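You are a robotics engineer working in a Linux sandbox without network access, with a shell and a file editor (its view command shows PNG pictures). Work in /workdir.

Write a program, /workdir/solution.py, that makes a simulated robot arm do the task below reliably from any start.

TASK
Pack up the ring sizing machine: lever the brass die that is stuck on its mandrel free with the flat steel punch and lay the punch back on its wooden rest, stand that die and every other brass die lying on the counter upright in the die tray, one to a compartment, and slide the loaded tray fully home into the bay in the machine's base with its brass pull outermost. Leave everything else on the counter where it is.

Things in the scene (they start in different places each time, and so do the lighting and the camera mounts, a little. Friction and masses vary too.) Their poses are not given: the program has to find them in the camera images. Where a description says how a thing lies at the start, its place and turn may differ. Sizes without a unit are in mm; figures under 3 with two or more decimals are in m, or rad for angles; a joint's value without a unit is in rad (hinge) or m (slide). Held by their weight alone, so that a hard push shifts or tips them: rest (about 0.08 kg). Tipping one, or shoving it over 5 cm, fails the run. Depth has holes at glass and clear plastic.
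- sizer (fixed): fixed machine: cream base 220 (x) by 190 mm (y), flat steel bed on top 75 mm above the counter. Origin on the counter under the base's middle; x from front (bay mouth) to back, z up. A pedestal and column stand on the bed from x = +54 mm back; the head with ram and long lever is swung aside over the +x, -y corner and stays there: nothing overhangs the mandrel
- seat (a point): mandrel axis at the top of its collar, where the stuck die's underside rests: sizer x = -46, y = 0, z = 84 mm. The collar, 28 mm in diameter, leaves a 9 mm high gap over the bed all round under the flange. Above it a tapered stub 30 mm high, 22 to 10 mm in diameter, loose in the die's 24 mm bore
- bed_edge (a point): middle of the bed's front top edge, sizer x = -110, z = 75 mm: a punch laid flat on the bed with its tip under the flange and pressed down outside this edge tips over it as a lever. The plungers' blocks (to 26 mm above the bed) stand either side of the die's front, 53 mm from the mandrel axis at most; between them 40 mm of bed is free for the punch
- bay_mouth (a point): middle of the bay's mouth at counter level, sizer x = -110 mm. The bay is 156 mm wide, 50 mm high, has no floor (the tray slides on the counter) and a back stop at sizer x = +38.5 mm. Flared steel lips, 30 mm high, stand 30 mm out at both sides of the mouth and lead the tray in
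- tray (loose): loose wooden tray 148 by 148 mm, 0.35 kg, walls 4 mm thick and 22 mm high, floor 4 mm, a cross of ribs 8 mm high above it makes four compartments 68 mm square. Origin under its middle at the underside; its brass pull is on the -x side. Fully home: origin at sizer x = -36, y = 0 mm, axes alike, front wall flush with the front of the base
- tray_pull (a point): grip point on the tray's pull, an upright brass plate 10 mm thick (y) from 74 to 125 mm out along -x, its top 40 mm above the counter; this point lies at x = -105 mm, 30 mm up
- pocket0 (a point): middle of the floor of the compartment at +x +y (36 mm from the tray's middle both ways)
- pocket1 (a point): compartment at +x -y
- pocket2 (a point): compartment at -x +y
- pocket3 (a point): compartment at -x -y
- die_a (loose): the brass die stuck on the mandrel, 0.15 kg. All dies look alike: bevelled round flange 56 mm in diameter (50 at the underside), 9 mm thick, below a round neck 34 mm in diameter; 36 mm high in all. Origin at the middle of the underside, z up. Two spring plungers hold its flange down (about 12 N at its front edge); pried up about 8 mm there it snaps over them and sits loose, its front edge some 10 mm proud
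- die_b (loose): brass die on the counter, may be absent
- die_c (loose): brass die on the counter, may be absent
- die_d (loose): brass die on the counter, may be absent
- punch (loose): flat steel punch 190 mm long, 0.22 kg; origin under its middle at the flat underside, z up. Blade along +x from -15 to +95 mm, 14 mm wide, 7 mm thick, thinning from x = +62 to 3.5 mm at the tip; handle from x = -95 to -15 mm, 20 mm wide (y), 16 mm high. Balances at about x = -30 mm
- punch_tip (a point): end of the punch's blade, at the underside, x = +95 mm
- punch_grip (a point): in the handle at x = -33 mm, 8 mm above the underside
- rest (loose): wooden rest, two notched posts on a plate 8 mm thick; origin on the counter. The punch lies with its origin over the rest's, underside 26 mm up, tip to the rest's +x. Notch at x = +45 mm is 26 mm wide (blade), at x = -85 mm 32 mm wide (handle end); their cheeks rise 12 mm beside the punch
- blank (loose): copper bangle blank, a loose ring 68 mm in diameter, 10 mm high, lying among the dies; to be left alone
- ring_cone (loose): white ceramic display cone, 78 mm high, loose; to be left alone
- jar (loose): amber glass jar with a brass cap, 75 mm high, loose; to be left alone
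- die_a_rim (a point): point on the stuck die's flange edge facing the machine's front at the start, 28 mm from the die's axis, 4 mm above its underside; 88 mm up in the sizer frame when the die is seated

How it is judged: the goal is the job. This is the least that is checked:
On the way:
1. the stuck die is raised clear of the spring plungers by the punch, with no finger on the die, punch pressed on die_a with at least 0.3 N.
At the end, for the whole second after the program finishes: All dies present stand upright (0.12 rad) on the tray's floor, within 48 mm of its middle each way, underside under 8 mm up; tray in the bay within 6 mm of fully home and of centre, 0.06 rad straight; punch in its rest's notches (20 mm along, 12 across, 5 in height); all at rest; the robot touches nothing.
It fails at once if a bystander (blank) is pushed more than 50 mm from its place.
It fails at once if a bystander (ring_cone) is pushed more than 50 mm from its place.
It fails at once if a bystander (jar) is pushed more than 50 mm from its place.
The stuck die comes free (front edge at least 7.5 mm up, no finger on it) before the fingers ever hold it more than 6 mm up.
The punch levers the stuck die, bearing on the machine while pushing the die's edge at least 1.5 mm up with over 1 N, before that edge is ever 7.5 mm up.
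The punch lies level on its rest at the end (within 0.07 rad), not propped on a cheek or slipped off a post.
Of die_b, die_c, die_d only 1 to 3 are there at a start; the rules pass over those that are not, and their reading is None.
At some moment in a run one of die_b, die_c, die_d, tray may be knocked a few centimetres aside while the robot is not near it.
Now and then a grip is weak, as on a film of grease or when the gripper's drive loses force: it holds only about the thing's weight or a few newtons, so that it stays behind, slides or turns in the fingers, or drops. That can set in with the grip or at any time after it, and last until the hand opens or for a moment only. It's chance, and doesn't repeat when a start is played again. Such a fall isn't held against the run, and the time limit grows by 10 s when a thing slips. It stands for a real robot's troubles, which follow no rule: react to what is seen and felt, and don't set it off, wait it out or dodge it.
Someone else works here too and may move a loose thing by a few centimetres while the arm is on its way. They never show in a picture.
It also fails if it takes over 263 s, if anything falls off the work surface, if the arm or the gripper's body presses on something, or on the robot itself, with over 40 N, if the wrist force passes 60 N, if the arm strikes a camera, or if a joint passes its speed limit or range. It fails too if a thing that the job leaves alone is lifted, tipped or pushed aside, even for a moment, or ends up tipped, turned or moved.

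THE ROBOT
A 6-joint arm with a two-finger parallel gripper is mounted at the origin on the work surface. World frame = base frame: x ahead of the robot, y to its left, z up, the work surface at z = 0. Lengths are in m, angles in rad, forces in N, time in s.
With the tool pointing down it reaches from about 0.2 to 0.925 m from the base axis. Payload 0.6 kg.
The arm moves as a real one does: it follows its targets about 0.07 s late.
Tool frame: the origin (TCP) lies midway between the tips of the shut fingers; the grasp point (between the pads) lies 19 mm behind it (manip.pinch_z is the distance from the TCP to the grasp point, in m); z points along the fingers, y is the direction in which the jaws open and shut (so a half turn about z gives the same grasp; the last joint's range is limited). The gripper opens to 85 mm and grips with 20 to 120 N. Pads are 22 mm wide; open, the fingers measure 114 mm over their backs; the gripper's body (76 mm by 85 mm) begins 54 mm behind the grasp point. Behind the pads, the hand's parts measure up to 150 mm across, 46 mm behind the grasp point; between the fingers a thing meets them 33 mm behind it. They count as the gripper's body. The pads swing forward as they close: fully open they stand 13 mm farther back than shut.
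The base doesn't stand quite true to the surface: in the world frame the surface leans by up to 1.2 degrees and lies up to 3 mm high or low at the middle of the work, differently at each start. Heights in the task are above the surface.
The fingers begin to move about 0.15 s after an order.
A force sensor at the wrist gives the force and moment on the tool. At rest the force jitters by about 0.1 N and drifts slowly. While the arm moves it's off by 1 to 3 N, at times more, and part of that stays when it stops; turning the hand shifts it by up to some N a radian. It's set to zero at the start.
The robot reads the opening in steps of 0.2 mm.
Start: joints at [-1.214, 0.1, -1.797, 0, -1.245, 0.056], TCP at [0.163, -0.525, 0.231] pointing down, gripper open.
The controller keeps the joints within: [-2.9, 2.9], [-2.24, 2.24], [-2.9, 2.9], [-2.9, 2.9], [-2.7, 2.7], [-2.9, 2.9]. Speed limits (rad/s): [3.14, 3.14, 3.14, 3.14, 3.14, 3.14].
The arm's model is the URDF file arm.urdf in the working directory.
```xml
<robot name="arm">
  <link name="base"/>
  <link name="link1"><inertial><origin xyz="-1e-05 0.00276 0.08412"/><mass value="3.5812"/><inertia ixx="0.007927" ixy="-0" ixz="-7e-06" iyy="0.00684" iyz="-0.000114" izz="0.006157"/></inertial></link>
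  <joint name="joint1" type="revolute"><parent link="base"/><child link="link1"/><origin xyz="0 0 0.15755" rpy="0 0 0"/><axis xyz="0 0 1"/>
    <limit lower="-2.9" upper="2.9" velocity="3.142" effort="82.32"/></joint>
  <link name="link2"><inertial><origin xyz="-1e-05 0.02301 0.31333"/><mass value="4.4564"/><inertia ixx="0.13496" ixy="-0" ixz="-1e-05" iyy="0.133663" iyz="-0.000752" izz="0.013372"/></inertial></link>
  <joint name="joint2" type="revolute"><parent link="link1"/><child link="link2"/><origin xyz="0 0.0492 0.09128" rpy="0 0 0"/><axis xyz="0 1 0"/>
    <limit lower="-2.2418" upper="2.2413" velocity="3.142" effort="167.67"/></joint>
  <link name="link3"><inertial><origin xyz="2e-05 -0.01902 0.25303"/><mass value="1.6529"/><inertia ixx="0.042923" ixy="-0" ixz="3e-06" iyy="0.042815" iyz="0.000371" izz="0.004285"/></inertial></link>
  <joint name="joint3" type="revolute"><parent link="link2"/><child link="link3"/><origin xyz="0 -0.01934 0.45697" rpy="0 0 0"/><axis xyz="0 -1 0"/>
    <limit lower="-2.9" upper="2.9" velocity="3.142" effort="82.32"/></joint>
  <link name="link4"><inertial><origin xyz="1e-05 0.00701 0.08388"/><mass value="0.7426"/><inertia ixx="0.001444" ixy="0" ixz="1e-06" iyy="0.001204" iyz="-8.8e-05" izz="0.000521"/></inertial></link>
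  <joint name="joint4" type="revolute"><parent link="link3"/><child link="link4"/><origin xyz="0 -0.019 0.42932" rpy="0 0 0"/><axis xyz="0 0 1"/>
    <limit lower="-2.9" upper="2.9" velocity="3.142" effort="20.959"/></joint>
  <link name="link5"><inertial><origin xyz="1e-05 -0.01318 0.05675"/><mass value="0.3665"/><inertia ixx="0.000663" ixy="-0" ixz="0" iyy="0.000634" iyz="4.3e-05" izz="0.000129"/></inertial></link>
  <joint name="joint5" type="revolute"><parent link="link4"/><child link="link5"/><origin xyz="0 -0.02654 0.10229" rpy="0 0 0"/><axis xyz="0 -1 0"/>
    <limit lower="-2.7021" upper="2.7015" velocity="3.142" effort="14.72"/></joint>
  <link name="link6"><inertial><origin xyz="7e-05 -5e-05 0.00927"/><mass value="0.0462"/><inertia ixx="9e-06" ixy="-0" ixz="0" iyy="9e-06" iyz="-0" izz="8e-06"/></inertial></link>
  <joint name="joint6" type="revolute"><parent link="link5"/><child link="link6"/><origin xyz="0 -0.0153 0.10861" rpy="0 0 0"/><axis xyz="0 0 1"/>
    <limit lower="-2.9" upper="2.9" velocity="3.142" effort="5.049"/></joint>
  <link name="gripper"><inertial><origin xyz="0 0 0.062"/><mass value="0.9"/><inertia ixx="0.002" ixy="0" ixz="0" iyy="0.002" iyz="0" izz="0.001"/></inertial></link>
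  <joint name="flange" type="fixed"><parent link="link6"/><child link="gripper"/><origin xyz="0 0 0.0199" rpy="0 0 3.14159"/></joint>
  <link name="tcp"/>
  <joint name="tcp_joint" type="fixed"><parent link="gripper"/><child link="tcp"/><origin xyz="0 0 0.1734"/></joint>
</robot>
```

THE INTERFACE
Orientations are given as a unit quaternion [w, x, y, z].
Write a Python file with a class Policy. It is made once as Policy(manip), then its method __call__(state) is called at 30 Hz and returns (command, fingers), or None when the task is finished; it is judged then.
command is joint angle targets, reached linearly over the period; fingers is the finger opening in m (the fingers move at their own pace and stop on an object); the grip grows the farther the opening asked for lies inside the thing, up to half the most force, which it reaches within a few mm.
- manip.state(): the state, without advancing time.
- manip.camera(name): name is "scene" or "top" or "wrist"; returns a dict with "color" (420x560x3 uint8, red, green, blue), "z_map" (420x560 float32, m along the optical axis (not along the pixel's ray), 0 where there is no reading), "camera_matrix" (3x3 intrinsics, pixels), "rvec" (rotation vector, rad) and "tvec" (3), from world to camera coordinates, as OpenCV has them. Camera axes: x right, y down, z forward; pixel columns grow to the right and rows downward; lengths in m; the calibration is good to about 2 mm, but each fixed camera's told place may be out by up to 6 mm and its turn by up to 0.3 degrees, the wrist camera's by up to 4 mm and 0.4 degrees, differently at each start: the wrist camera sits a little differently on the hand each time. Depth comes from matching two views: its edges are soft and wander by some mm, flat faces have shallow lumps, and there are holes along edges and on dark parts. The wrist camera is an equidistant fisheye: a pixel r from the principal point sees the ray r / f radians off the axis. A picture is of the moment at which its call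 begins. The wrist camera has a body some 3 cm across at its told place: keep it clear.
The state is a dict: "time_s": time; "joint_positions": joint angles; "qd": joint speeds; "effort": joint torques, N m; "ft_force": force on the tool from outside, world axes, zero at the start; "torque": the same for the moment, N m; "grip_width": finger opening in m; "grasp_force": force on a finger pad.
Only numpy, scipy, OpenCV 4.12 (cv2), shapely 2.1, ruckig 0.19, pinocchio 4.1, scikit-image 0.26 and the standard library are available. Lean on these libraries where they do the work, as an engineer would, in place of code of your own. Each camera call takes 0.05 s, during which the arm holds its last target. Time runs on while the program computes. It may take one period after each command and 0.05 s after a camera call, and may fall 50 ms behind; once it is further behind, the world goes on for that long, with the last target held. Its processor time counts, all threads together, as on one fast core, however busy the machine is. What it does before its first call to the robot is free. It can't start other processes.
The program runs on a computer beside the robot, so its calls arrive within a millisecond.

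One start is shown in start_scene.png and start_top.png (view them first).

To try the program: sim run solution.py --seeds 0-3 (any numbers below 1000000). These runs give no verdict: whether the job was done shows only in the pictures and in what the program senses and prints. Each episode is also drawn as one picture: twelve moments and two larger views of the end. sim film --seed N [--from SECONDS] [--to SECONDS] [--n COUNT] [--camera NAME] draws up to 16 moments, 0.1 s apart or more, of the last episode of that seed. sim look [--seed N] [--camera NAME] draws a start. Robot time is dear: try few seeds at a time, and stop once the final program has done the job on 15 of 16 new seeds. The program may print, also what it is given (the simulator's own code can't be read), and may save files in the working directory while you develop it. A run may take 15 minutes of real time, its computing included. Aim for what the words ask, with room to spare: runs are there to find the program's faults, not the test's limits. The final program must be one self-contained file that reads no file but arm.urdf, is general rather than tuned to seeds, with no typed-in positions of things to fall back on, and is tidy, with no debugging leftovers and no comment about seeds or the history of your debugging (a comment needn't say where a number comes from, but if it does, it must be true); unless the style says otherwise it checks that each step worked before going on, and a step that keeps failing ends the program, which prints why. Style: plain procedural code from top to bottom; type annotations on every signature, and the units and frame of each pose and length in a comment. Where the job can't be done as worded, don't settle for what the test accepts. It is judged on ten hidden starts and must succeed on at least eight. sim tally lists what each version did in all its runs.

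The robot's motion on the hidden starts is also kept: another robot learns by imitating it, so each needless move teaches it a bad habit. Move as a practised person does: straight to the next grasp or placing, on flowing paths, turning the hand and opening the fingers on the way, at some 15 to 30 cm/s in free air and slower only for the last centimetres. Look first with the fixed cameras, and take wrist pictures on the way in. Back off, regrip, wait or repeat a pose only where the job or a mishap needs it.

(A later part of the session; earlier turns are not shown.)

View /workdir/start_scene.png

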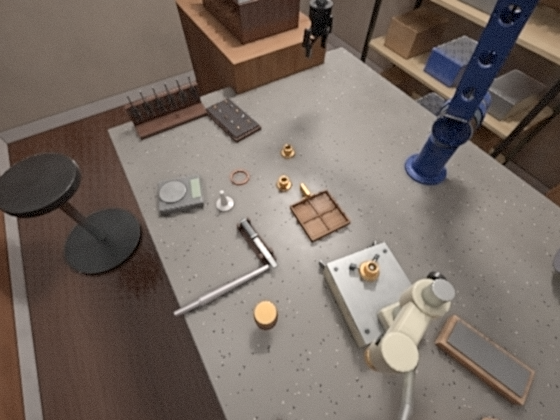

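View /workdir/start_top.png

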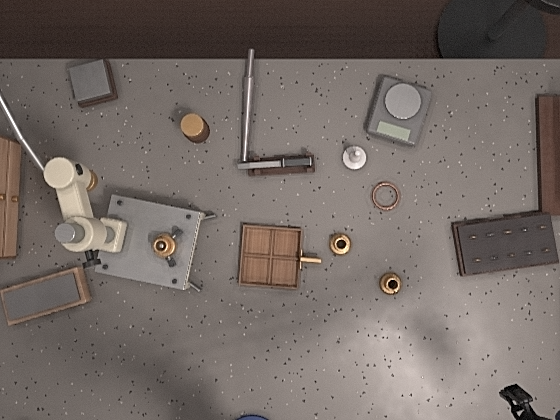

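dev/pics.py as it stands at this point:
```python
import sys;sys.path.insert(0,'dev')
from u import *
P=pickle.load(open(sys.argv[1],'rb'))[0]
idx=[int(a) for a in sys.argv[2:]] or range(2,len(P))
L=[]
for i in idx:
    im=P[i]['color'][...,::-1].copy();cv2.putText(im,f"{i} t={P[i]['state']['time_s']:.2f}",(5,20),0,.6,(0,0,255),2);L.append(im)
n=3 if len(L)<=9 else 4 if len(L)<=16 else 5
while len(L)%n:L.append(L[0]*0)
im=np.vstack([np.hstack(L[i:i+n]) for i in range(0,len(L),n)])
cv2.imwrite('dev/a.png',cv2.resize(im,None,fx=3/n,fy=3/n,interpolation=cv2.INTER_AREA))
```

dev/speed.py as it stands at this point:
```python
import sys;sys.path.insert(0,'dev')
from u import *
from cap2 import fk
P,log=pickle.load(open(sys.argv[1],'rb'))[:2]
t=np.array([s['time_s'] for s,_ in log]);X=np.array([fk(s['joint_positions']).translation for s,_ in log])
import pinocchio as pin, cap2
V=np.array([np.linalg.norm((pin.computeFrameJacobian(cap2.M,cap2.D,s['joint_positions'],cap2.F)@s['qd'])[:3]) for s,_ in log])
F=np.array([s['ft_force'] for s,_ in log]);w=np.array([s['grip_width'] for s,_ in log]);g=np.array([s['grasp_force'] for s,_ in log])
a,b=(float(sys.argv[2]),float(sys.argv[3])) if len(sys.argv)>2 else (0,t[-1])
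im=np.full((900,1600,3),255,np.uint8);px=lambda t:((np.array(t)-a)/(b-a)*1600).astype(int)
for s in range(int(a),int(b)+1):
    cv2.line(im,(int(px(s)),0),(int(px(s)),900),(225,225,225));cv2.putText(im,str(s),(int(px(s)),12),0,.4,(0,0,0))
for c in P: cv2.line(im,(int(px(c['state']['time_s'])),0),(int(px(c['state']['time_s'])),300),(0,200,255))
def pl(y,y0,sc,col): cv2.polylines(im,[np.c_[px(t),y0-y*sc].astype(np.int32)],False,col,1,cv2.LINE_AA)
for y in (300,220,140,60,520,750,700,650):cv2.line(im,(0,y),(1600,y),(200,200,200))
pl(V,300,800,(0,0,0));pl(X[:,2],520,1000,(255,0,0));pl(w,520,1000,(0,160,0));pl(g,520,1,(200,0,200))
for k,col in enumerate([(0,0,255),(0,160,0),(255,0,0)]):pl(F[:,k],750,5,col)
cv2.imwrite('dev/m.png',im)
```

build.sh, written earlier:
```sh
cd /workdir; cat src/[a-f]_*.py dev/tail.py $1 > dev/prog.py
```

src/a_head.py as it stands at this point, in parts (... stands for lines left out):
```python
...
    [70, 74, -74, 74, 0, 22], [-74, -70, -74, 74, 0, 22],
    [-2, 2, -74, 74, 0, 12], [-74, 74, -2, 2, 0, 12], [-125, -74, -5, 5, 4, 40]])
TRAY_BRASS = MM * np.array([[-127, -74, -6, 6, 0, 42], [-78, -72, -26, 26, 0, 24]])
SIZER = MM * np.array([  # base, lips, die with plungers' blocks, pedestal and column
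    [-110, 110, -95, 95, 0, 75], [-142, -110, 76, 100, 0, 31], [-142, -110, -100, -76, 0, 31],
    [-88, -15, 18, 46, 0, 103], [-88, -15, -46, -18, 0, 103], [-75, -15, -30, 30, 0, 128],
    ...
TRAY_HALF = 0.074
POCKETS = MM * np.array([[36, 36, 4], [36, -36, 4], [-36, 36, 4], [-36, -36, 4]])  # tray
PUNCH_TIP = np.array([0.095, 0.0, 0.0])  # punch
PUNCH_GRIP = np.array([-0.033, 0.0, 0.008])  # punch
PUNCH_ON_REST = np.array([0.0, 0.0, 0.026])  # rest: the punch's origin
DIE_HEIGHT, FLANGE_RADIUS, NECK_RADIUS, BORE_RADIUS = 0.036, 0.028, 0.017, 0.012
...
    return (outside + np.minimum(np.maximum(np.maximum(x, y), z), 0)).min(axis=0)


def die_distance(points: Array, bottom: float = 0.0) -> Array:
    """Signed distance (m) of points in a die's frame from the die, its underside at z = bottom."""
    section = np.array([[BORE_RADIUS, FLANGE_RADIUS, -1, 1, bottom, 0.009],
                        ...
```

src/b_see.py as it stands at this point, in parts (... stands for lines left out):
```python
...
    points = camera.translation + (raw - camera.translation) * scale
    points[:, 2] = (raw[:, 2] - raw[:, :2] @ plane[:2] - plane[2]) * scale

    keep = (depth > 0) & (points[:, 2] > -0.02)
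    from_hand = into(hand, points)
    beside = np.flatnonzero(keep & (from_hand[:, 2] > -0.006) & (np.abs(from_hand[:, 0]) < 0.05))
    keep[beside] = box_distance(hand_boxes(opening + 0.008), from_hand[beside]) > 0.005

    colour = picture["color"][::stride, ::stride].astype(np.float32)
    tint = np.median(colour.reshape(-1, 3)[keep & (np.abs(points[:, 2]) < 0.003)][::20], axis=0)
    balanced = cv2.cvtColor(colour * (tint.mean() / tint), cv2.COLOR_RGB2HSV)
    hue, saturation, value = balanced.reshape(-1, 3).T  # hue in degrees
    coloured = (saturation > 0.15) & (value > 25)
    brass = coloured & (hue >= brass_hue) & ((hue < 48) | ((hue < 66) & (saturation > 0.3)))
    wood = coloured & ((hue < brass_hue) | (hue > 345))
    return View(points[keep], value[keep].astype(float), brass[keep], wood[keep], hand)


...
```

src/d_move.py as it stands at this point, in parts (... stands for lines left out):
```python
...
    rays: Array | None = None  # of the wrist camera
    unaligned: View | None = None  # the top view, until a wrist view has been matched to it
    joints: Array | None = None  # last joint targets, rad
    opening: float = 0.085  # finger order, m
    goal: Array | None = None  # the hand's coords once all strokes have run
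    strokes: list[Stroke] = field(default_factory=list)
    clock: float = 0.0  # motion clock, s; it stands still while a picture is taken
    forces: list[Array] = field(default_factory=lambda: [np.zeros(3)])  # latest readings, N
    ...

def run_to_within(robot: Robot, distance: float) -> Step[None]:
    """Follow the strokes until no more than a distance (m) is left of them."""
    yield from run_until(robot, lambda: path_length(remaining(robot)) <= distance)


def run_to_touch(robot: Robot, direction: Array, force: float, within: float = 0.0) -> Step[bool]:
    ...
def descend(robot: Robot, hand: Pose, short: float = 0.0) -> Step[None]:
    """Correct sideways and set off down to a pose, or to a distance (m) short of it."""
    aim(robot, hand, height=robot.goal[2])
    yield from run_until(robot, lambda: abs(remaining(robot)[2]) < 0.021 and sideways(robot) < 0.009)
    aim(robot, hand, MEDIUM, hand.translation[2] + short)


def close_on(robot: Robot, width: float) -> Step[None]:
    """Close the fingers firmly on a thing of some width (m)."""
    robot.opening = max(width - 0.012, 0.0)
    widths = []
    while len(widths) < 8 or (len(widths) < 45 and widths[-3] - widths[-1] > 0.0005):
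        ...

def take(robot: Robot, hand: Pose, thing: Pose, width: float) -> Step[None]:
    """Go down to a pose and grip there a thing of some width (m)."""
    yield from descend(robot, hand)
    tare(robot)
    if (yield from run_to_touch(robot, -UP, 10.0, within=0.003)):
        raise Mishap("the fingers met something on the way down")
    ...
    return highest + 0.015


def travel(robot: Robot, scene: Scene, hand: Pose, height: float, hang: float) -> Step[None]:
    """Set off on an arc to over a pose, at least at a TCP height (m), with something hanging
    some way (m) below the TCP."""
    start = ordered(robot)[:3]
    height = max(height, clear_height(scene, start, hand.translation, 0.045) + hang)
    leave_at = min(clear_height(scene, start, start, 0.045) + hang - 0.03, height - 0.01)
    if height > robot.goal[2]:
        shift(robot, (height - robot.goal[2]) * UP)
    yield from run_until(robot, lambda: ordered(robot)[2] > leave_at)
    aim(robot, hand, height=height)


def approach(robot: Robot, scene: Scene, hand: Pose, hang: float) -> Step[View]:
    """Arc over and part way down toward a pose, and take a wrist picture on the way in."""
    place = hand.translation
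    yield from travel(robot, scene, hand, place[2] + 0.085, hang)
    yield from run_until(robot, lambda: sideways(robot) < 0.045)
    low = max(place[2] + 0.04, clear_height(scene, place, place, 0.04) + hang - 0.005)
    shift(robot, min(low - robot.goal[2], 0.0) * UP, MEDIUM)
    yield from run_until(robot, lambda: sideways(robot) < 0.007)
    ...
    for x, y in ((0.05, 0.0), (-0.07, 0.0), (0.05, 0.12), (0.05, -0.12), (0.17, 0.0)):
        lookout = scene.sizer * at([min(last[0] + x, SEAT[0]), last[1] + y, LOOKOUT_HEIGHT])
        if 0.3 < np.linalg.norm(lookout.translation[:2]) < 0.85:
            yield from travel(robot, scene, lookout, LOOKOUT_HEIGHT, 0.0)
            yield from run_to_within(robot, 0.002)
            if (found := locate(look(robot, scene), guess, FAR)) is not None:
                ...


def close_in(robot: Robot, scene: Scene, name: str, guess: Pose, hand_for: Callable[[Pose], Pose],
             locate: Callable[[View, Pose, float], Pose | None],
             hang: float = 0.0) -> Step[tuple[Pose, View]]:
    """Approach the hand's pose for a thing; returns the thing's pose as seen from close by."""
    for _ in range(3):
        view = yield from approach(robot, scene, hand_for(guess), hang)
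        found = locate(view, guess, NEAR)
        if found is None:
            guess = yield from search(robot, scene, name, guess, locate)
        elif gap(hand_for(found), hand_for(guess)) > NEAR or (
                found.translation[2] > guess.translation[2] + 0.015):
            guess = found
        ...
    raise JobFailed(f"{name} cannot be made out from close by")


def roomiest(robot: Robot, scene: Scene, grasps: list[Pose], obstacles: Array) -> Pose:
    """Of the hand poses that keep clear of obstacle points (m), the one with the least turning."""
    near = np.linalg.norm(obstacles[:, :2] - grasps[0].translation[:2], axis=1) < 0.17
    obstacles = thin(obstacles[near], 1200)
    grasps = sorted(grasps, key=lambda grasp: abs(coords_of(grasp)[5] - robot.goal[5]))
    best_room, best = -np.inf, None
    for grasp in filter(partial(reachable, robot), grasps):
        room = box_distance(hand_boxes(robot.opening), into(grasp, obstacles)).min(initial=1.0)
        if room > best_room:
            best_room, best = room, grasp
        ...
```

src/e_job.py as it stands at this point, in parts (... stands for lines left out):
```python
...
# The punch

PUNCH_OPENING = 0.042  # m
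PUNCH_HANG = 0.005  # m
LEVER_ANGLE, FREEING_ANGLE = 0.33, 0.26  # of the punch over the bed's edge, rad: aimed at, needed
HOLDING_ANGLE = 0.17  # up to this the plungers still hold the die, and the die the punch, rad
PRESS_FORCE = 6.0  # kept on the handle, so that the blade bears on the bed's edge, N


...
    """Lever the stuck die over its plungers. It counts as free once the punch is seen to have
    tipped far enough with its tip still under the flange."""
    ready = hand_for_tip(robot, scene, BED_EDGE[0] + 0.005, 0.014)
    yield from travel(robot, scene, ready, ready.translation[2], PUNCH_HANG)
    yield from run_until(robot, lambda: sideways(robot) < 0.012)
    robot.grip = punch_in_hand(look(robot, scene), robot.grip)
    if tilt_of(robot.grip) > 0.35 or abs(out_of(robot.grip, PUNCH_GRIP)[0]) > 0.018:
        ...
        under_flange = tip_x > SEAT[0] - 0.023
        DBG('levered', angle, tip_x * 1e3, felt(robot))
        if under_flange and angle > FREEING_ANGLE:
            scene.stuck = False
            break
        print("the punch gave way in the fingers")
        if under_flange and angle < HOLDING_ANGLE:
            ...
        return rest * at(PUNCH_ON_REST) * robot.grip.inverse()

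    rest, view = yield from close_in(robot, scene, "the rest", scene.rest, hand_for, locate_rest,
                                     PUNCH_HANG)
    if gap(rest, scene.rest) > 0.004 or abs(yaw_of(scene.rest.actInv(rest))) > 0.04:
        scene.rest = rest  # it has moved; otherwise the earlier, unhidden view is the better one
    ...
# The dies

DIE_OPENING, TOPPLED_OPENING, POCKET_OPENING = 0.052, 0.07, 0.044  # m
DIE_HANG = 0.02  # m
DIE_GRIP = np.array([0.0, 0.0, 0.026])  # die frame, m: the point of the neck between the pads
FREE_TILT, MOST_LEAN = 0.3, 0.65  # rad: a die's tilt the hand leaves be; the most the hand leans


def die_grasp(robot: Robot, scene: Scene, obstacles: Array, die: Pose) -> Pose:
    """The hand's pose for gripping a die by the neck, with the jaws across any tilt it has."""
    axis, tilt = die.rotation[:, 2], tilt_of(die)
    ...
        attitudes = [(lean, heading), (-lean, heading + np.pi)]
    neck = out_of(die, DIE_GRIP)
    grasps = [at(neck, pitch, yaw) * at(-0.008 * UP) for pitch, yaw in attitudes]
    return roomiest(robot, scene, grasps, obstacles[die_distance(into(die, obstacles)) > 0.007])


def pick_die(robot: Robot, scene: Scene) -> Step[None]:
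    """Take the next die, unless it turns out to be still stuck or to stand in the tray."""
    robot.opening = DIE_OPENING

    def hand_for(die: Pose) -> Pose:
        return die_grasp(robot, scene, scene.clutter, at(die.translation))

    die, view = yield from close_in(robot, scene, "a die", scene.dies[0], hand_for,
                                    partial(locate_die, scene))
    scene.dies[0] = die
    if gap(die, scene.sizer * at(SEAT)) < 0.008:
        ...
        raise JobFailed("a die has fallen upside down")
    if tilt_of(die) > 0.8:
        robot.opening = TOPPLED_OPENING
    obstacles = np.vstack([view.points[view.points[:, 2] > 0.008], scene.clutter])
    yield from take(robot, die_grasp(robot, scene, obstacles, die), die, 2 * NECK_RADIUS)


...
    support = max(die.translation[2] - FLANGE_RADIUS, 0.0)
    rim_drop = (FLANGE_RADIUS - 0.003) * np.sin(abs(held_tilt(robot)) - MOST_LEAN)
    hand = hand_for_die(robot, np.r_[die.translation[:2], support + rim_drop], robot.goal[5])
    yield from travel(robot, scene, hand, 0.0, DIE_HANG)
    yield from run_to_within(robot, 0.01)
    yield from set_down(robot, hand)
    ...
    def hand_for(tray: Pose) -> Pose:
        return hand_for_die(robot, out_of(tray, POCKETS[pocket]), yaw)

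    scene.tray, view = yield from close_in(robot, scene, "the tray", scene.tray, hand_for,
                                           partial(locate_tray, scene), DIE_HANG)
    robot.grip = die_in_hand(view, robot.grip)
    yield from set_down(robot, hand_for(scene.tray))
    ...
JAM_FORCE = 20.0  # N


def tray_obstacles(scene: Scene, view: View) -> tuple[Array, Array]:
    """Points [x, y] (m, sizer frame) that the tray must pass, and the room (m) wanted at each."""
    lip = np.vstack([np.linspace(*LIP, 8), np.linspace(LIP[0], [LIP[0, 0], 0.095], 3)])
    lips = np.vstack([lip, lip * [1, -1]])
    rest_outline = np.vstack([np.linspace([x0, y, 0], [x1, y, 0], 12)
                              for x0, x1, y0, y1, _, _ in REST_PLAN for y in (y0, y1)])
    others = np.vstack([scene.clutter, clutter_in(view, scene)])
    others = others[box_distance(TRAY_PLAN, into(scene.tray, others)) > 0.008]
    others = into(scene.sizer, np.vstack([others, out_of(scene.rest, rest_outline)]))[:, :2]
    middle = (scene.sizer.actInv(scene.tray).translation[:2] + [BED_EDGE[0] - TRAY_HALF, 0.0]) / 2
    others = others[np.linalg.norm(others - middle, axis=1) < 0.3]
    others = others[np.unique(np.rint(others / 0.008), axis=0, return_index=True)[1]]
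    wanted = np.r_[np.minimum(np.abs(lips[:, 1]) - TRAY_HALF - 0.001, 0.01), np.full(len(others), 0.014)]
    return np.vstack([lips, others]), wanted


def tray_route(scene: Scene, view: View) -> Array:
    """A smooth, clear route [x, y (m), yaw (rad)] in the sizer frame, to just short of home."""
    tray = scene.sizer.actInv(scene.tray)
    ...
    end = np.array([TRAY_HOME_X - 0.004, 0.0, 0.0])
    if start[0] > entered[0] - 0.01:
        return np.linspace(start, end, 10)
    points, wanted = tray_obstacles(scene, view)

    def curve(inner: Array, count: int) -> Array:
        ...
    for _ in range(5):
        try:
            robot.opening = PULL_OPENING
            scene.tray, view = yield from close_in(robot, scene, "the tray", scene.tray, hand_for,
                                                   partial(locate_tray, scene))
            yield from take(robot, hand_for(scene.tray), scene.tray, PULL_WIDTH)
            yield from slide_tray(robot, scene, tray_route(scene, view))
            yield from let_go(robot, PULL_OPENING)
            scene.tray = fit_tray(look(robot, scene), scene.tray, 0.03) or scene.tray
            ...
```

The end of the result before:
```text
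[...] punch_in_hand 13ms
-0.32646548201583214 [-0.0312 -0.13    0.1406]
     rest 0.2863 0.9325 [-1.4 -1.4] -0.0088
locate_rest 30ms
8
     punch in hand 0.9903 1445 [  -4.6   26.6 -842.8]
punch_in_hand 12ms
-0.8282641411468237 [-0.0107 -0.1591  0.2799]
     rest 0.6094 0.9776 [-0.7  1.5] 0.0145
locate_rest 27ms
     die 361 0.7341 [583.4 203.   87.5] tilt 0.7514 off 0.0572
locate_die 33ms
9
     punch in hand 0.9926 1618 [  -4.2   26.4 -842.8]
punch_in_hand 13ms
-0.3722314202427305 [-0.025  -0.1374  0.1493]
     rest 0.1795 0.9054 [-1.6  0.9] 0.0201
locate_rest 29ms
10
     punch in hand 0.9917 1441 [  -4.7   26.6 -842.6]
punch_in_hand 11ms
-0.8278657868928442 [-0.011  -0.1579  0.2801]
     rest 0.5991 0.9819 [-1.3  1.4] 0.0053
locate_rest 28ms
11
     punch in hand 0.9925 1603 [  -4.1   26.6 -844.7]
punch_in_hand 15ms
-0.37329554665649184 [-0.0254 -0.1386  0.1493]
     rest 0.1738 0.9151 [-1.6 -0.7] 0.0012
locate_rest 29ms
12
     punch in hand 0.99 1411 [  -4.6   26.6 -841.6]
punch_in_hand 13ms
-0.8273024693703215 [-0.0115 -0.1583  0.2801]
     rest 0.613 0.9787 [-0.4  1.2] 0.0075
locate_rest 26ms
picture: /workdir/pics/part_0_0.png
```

```bash
cd /workdir; sed -i 's/PUNCH_GRIP = np.array(\[-0.033/PUNCH_GRIP = np.array([-0.032/' src/a_head.py; sh dev/build.sh; sim run dev/prog.py --seeds 0-1
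```

```text
seed 0: ran (38.06 s, 0.23 s of it while the program computed)
  peaks (forces smoothed over 0.04 s; joint_speed as a share of its limit): {'wrist_N': 41.5, 'joint_speed': 0.42}
  printed:
    [0.00] mount [-1.1525 -2.6986  0.1014  8.8965]
    [0.00] spot tray 0.8468 1
    [0.00] spot rest 0.6444
    [0.00] survey [573. 199.  76.] [690.  18.  87.] [480. -40.  84.] [562. 154.   0.] [ 584. -259.    0.] [ 604. -347.    0.] [ 414. -378.    0.]
    [3.26] offset [-5.7 -1.5  0. ]
    [3.26] rest 0.6611 0.9337 [-4.1 -1.3] -0.0321
    [3.26] punch on rest 0.9701 [0.7 0.5 0.2] 0.0004 -0.0007
    [5.38] punch in hand 0.9969 1916 [0.9 1.5 2.8]
    [6.62] collar True [-59.0548   0.0162  76.9134]
    [6.89] bed True [-59.226   -0.5739  74.7667]
    [8.62] punch in hand 0.9952 1870 [  1.2  -0.4 -23.5]
    [8.62] levered 0.3516 -61.6021 [ 0.3523 -2.483   3.9858]
    [10.44] rest 0.3098 0.9667 [-0.9 -0.4] 0.0009
    [10.44] punch in hand 0.9939 1982 [-2.   0.7 21.1]
    [11.39] set down 1.1856
    [11.59] punch on rest 0.9821 [-0.2 -0.1  0.5] 0.0014 -0.0027
    [12.88] die 1074 0.9441 [556.3 154.2  87.8] tilt 0.2331 off 0.0012
    [12.88] sizer 259 0.8456 [-0.4 -0.2] -0.0159
    [12.88] room -0.0179
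    [15.36] match tray 0.7256
    [15.36] fit tray 0.9372 [-1.7  2.4] 0.0043
    [15.36] die in hand 0.9631 2112 [ 0.1  1.2 -2.9]
    [16.64] set down 1.5272
    [16.84] die 2028 0.9822 [512.5  -4.2   3.6] tilt 0.029 off 0.0029
    [18.29] die 1012 0.9693 [ 578.9 -259.3    0.3] tilt 0.0023 off 0.0017
    [18.29] room -0.0147
    [21.07] match tray 0.5843
    [21.07] fit tray 0.9186 [ 0.5 -0.5] 0.0079
    [21.07] die in hand 0.9778 1890 [  0.6   2.3 -10.6]
    [21.99] set down 1.1736
    [22.19] die 1740 0.9828 [505.5 -77.6   4.3] tilt 0.0083 off 0.0009
    [23.74] die 990 0.9687 [ 600.6 -347.     0.4] tilt 0.0065 off 0.0025
    [23.74] room -0.0227
    [27.06] match tray 0.3009
    [27.06] fit tray 0.8905 [ 2.5 -1.3] -0.0015
    [27.06] die in hand 0.9793 1885 [  1.    2.9 -16.2]
    [27.98] set down 1.5705
    [28.18] die 1686 0.9834 [435.1 -73.1   4.5] tilt 0.01 off 0.0009
    [29.79] die 1009 0.9495 [ 410.3 -379.8    0.4] tilt 0.0091 off 0.0025
    [29.79] room -0.0146
    [34.01] match tray 0.5585
    [34.01] fit tray 0.8521 [3.6 1.7] -0.0042
    [34.01] die in hand 0.9865 1783 [-0.2  2.7 27.8]
    [34.96] set down 1.3515
    [35.16] die 1439 0.9903 [441.   -1.1   4.7] tilt 0.0145 off 0.0009
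    [36.38] match tray 0.297
    [36.38] fit tray 0.7709 [1.4 2.7] 0.0019
    tray: the fingers met something on the way down
    stopped: the hand ran into something
    data/run_89646.pkl
seed 1: ran (33.89 s, 0.36 s of it while the program computed)
  peaks (forces smoothed over 0.04 s; joint_speed as a share of its limit): {'wrist_N': 37.43, 'joint_speed': 0.42}
  printed:
    [0.00] mount [ 2.5658 -2.062  -0.3459  3.5792]
    [0.00] spot tray 0.8508 1
    [0.00] spot rest 0.6884
    [0.00] survey [619. 229.  91.] [660. -55.  87.] [500. -31.  78.] [619. 183.   0.] [ 527. -294.    0.] [ 411. -301.    0.]
    [3.16] offset [  3.9 -10.5   0. ]
    [3.16] rest 0.7023 0.9523 [-0.3  0.7] 0.0403
    [3.16] punch on rest 0.9364 [ 1.1 -0.7 -0.1] 0.001 -0.0106
    [5.01] punch in hand 0.9969 1968 [-0.   1.1  1.3]
    [6.33] collar True [-57.5166  -0.1068  77.1185]
    [6.66] bed True [-57.6844  -0.8239  73.9074]
    [8.39] punch in hand 0.9985 1983 [ -0.2   0.9 -19.1]
    [8.39] levered 0.3484 -61.4646 [-0.5162 -1.466   4.7051]
    [9.91] rest 0.1931 0.9655 [ 0.1 -0.4] -0.0061
    [9.91] punch in hand 0.9954 1982 [ 0.  -1.1 19.1]
    [10.86] set down 0.0735
    [11.06] punch on rest 0.9208 [-0.  -1.1 -0.3] 0.0033 -0.0171
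    [12.54] die 833 0.9304 [625.4 175.7  86.9] tilt 0.225 off 0.004
    [12.54] sizer 351 0.8803 [ 1.9 -2.1] 0.0134
    [12.54] room -0.0248
    [14.93] match tray 0.7719
    [14.93] fit tray 0.9583 [-0.8 -0.4] -0.0188
    [14.93] die in hand 0.9421 1345 [ 0.1  0.4 -8.8]
    [16.27] set down 0.0929
    [16.48] die 1370 0.965 [544.4 -11.1   3.2] tilt 0.0136 off 0.0014
    [18.02] die 777 0.9459 [ 531.1 -302.7    0.2] tilt 0.0076 off 0.0021
    [18.02] room -0.018
    [21.27] match tray 0.5715
    [21.27] fit tray 0.9104 [ 1.1 -4.8] 0.0008
    [21.27] die in hand 0.9824 1135 [ 0.8  1.7 -1.7]
    [22.26] set down 0.0239
    [22.46] die 1024 0.9814 [527.8 -82.4   3.6] tilt 0.0225 off 0.0006
    [23.91] die 796 0.9636 [ 415.7 -310.3    0.2] tilt 0.0031 off 0.0015
    [23.91] room -0.0214
    [27.66] match tray 0.5658
    [27.66] fit tray 0.8118 [2.5 4.4] -0.0038
    [27.66] die in hand 0.937 1079 [ 2.7  1.3 12.7]
    [28.64] set down -0.2368
    [28.84] die 894 0.981 [458.7 -63.4   3.9] tilt 0.0274 off 0.0026
    [29.89] match tray 0.3015
    [29.89] fit tray 0.7559 [-0.1  4.2] 0.002
    tray: the hand ran into something
    [30.27] match tray 0.1459
    searching for the tray
    [31.26] match tray 0.7355
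    [31.26] fit tray 0.8402 [3.3 1.4] 0.0004
    [32.21] match tray 0.3194
    [32.21] fit tray 0.8287 [2.8 3.5] -0.001
    tray: the fingers met something on the way down
    stopped: the hand ran into something
    data/run_67231.pkl
seed 0 drawn, picture: /workdir/pics/film_8_0.png
seed 1 drawn, picture: /workdir/pics/film_8_1.png
2 run
```

```bash
cd /workdir; python dev/pics.py data/run_89646.pkl 7 8 9 10 11 16 17 18 19; python dev/speed.py data/run_89646.pkl
```

View /workdir/dev/a.png

View /workdir/pics/film_8_0.png

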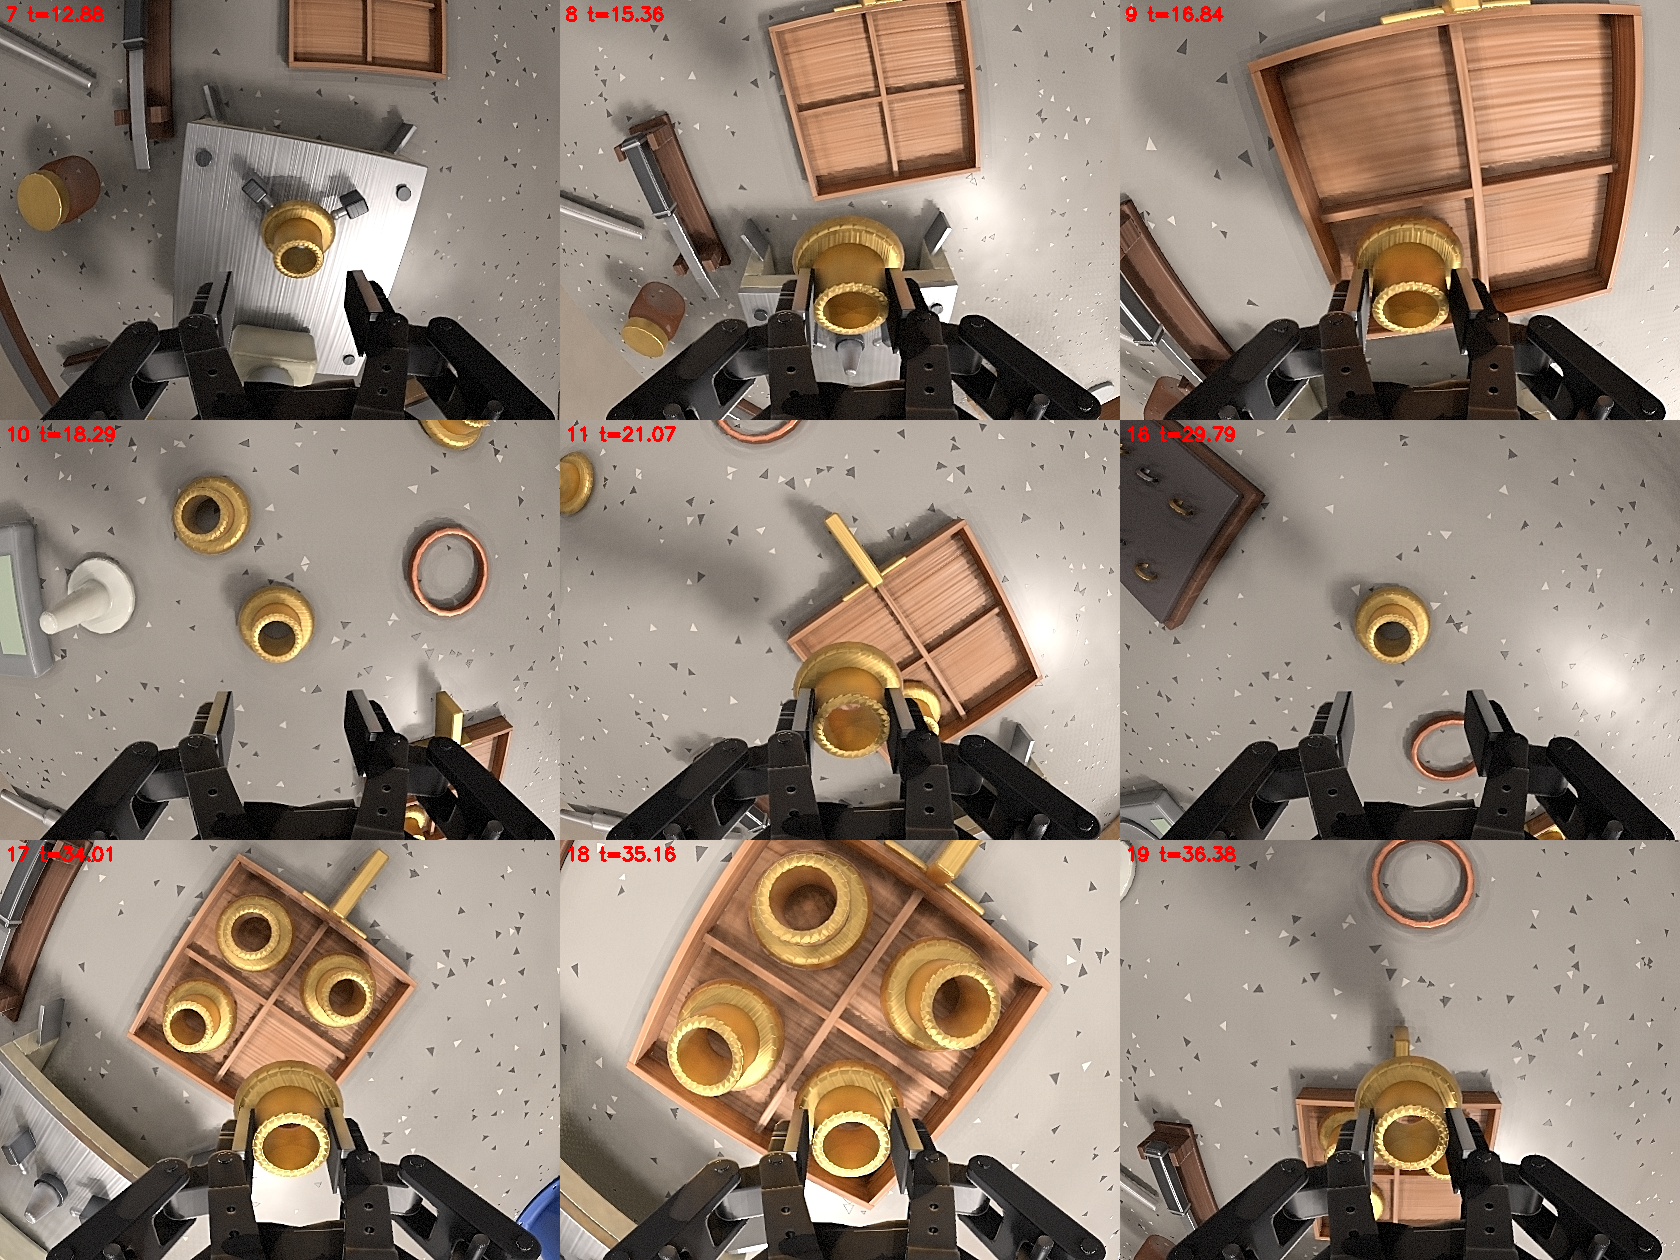

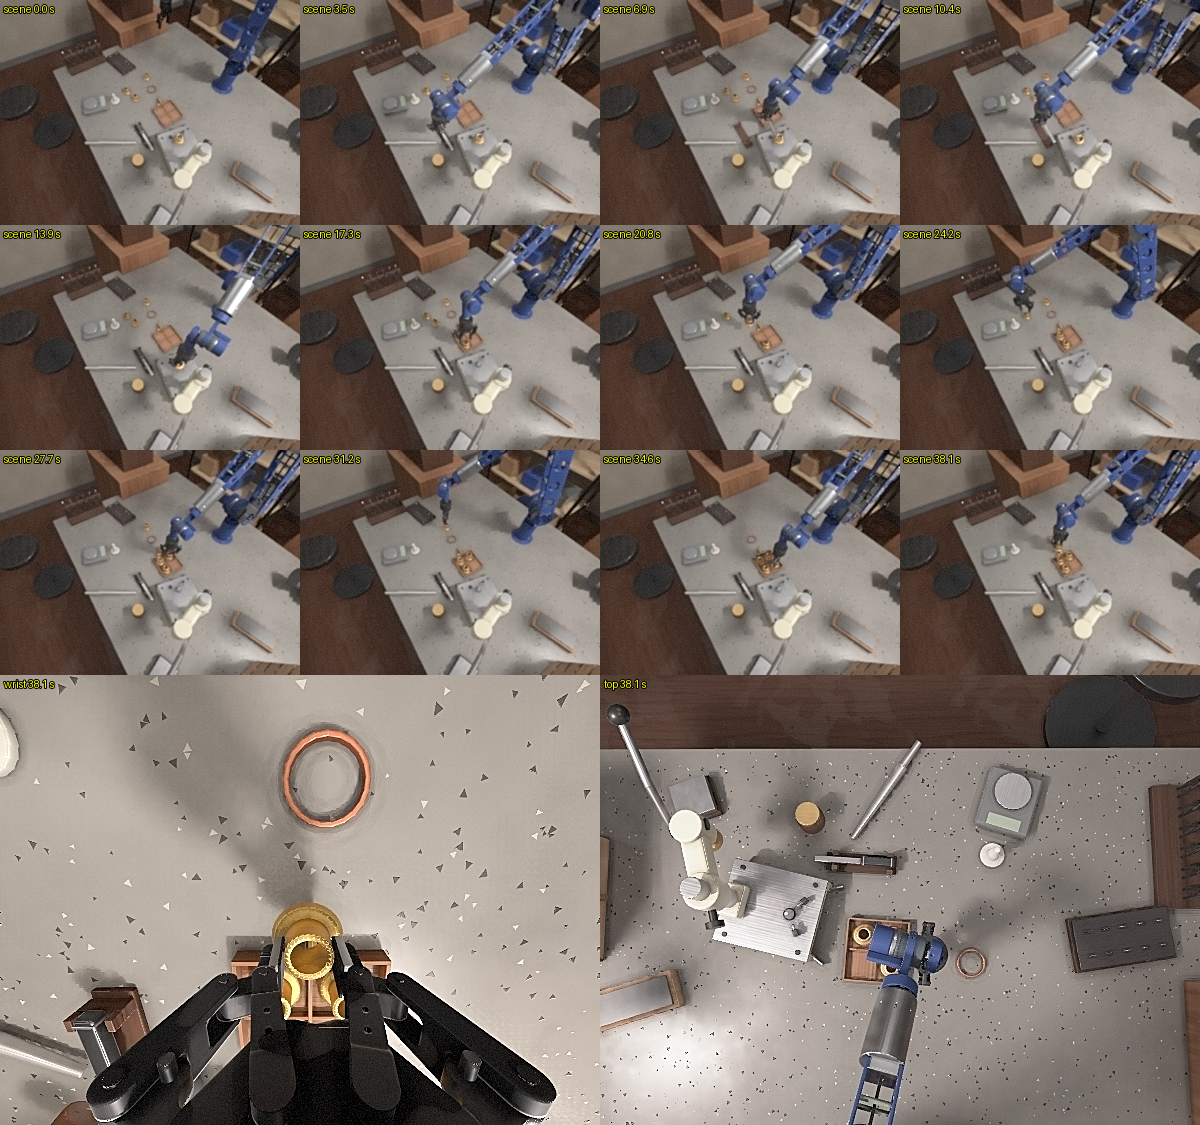

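```bash
cd /workdir; cat > dev/ed.py <<'E'
def sub(f,a,b):
    f='/workdir/src/'+{'a':'a_head','b':'b_see','c':'c_find','d':'d_move','e':'e_job'}[f]+'.py'
    s=open(f).read();assert s.count(a)>=1,(f,a);open(f,'w').write(s.replace(a,b))
E
python - <<'E'
import sys;sys.path.insert(0,'dev')
from ed import sub
sub('b','''    keep = (depth > 0) & (points[:, 2] > -0.02)
    from_hand = into(hand, points)
    beside = np.flatnonzero(keep & (from_hand[:, 2] > -0.006) & (np.abs(from_hand[:, 0]) < 0.05))
    keep[beside] = box_distance(hand_boxes(opening + 0.008), from_hand[beside]) > 0.005

    colour = picture["color"][::stride, ::stride].astype(np.float32)
''','''    colour = picture["color"][::stride, ::stride].astype(np.float32)
    local = into(hand, points)
    on_hand = (depth > 0) & (local[:, 2] > -0.006) & (np.abs(local[:, 0]) < 0.05)
    on_hand[on_hand] = box_distance(hand_boxes(opening + 0.008), local[on_hand]) < 0.005
    with_soft_edge = ndimage.maximum_filter(on_hand.reshape(colour.shape[:2]), 5).ravel()
    keep = (depth > 0) & (points[:, 2] > -0.02) & ~with_soft_edge

''')
sub('a','''def die_distance(''','''def top_points(boxes: Array, pose: Pose) -> Array:
    """Points (m) about 8 mm apart on the tops of boxes that are given in the frame of a pose."""
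    grids = [np.meshgrid(np.linspace(x0, x1, int((x1 - x0) / 0.008) + 2),
                         np.linspace(y0, y1, int((y1 - y0) / 0.008) + 2), top)
             for x0, x1, y0, y1, _, top in boxes]
    return out_of(pose, np.vstack([np.reshape(grid, (3, -1)).T for grid in grids]))


def die_distance(''')
sub('a','''SIZER = MM * np.array([  #''','''DIE = MM * np.array([[-22, 22, -22, 22, 0, 9], [-15, 15, -15, 15, 0, 36]])  # roughly
SIZER = MM * np.array([  #''')
sub('d','''def travel(robot: Robot, scene: Scene, hand: Pose, height: float, hang: float) -> Step[None]:
    """Set off on an arc to over a pose, at least at a TCP height (m), with something hanging
    some way (m) below the TCP."""
    start = ordered(robot)[:3]
''','''def hang(robot: Robot) -> float:
    """How far (m) the held thing reaches below the TCP."""
    return max(-robot.grip.translation[2], 0.0) + 0.004 if robot.held_width else 0.0


def travel(robot: Robot, scene: Scene, hand: Pose, height: float) -> Step[None]:
    """Set off on an arc to over a pose, at least at a TCP height (m). Empty fingers take on the
    next opening as the hand comes clear."""
    start = ordered(robot)[:3]
''')
sub('d','''0.045) + hang)
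    leave_at = min(clear_height(scene, start, start, 0.045) + hang - 0.03, height - 0.01)''','''0.045) + hang(robot))
    leave_at = min(clear_height(scene, start, start, 0.03) + hang(robot) - 0.03, height - 0.01)''')
sub('d','''    aim(robot, hand, height=height)

''','''    aim(robot, hand, height=height)
    if not robot.held_width:
        robot.opening = robot.next_opening

''')
sub('d','''    opening: float = 0.085  # finger order, m
''','''    opening: float = 0.085  # finger order, m
    next_opening: float = 0.085  # for the next grasp, m
''')
sub('d','hand: Pose, hang: float) -> Step[View]','hand: Pose) -> Step[View]')
sub('d','place[2] + 0.085, hang)','place[2] + 0.085)')
sub('d','0.04) + hang - 0.005','0.04) + hang(robot) - 0.005')
sub('d','LOOKOUT_HEIGHT, 0.0)','LOOKOUT_HEIGHT)')
sub('d','''Pose | None],
             hang: float = 0.0) -> Step[tuple[Pose, View]]:''','''Pose | None]) -> Step[tuple[Pose, View]]:''')
sub('d','hand_for(guess), hang)','hand_for(guess))')
sub('d','def roomiest(robot: Robot, scene: Scene, grasps','def roomiest(robot: Robot, grasps')
sub('d','thin(obstacles[near], 1200)','obstacles[near]')
sub('d','hand_boxes(robot.opening), into(grasp','hand_boxes(robot.next_opening), into(grasp')
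sub('d','''    yield from descend(robot, hand)
    tare''','''    robot.opening = robot.next_opening
    yield from descend(robot, hand)
    tare''')
sub('e','PUNCH_HANG = 0.005  # m\n','')
sub('e','DIE_HANG = 0.02  # m\n','')
sub('e','robot.opening = ','robot.next_opening = ')
sub('e',', PUNCH_HANG)\n    yield from run_until',')\n    yield from run_until')
sub('e',''',
                                     PUNCH_HANG)''',')')
sub('e',', DIE_HANG)',')')
sub('e','def die_grasp(robot: Robot, scene: Scene, obstacles: Array, die: Pose)','def die_grasp(robot: Robot, scene: Scene, die: Pose)')
sub('e','''    return roomiest(robot, scene, grasps, obstacles[die_distance(into(die, obstacles)) > 0.007])
''','''    others = [*scene.dies[1:], *(scene.tray * at(POCKETS[index]) for index in scene.filled)]
    obstacles = [scene.clutter, top_points(TRAY[1:], scene.tray), top_points(LOADED_REST, scene.rest),
                 top_points(SIZER[:3], scene.sizer), *(top_points(DIE, other) for other in others)]
    return roomiest(robot, grasps, np.vstack(obstacles))
''')
sub('e','''
    def hand_for(die: Pose) -> Pose:
        return die_grasp(robot, scene, scene.clutter, at(die.translation))

''','''    hand_for = partial(die_grasp, robot, scene)
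''')
sub('e','''    obstacles = np.vstack([view.points[view.points[:, 2] > 0.008], scene.clutter])
    yield from take(robot, die_grasp(robot, scene, obstacles, die), die, 2 * NECK_RADIUS)''','''    yield from take(robot, hand_for(die), die, 2 * NECK_RADIUS)''')
sub('e','''            scene.stuck = False
''','''            scene.stuck, scene.dies[0] = False, scene.sizer * at(SEAT + 0.004 * UP, LOOSE_TILT)
''')
sub('e','''PRESS_FORCE =''','''LOOSE_TILT = 0.23  # of the freed die sitting on the plungers, rad
PRESS_FORCE =''')
sub('e','def tray_obstacles(scene: Scene, view: View)','def tray_obstacles(scene: Scene)')
sub('e','''    rest_outline = np.vstack([np.linspace([x0, y, 0], [x1, y, 0], 12)
                              for x0, x1, y0, y1, _, _ in REST_PLAN for y in (y0, y1)])
    others = np.vstack([scene.clutter, clutter_in(view, scene)])
    others = others[box_distance(TRAY_PLAN, into(scene.tray, others)) > 0.008]
    others = into(scene.sizer, np.vstack([others, out_of(scene.rest, rest_outline)]))[:, :2]
''','''    clutter = scene.clutter[box_distance(TRAY_PLAN, into(scene.tray, scene.clutter)) > 0.003]
    others = into(scene.sizer, np.vstack([clutter, top_points(LOADED_REST, scene.rest)]))[:, :2]
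''')
sub('e','np.rint(others / 0.008)','np.rint(others / 0.005)')
sub('e','def tray_route(scene: Scene, view: View)','def tray_route(scene: Scene)')
sub('e','tray_obstacles(scene, view)','tray_obstacles(scene)')
sub('e','tray_route(scene, view)','tray_route(scene)')
sub('e','''            scene.tray, view = yield from close_in(robot, scene, "the tray", scene.tray, hand_for,
                                                   partial''','''            scene.tray, _ = yield from close_in(robot, scene, "the tray", scene.tray, hand_for,
                                                partial''')
E
cat > dev/t5.py <<'E'
exec(open('dev/rp.py').read())
L=[]
for f in sys.argv[1:]:
    r,sc,V,P,log=load(f)
    im=np.full((600,800,3),255,np.uint8)
    def dr(p,col):
        for x,y in p[:,:2]: cv2.circle(im,(int(400-y*1000),int(600-(x-.3)*1000)),1,col,-1)
    dr(sc.clutter,(0,0,0));dr(top_points(SIZER[:3],sc.sizer),(255,0,0));dr(top_points(LOADED_REST,sc.rest),(0,0,255))
    route=T(tray_route,sc)
    for x,y,a in route[::8]:
        p=out_of(sc.sizer*at([x,y,0],yaw=a),MM*np.array([[74,74,0],[74,-74,0],[-74,-74,0],[-74,0,0],[-125,0,0],[-74,0,0],[-74,74,0]]))
        cv2.polylines(im,[np.c_[400-p[:,1]*1000,600-(p[:,0]-.3)*1000].astype(np.int32)],True,(0,150,0),1,cv2.LINE_AA)
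    L.append(im)
while len(L)%2:L.append(L[0]*0)
cv2.imwrite('dev/a.png',np.vstack([np.hstack(L[i:i+2]) for i in range(0,len(L),2)]))
E
OMP_NUM_THREADS=1 python dev/t5.py data/run_*.pkl | grep -E "route|Err"
```

View /workdir/dev/a.png

```text
     route [-0.259   0.1214 -0.2194] room -0.0415 -0.0415 min x -0.4138 272
Traceback (most recent call last):
  File "/workdir/dev/t5.py", line 9, in <module>
    route=T(tray_route,sc)
  File "<string>", line 17, in T
  File "<string>", line 1407, in tray_route
JobFailed: there is no room to slide the tray to the bay
```

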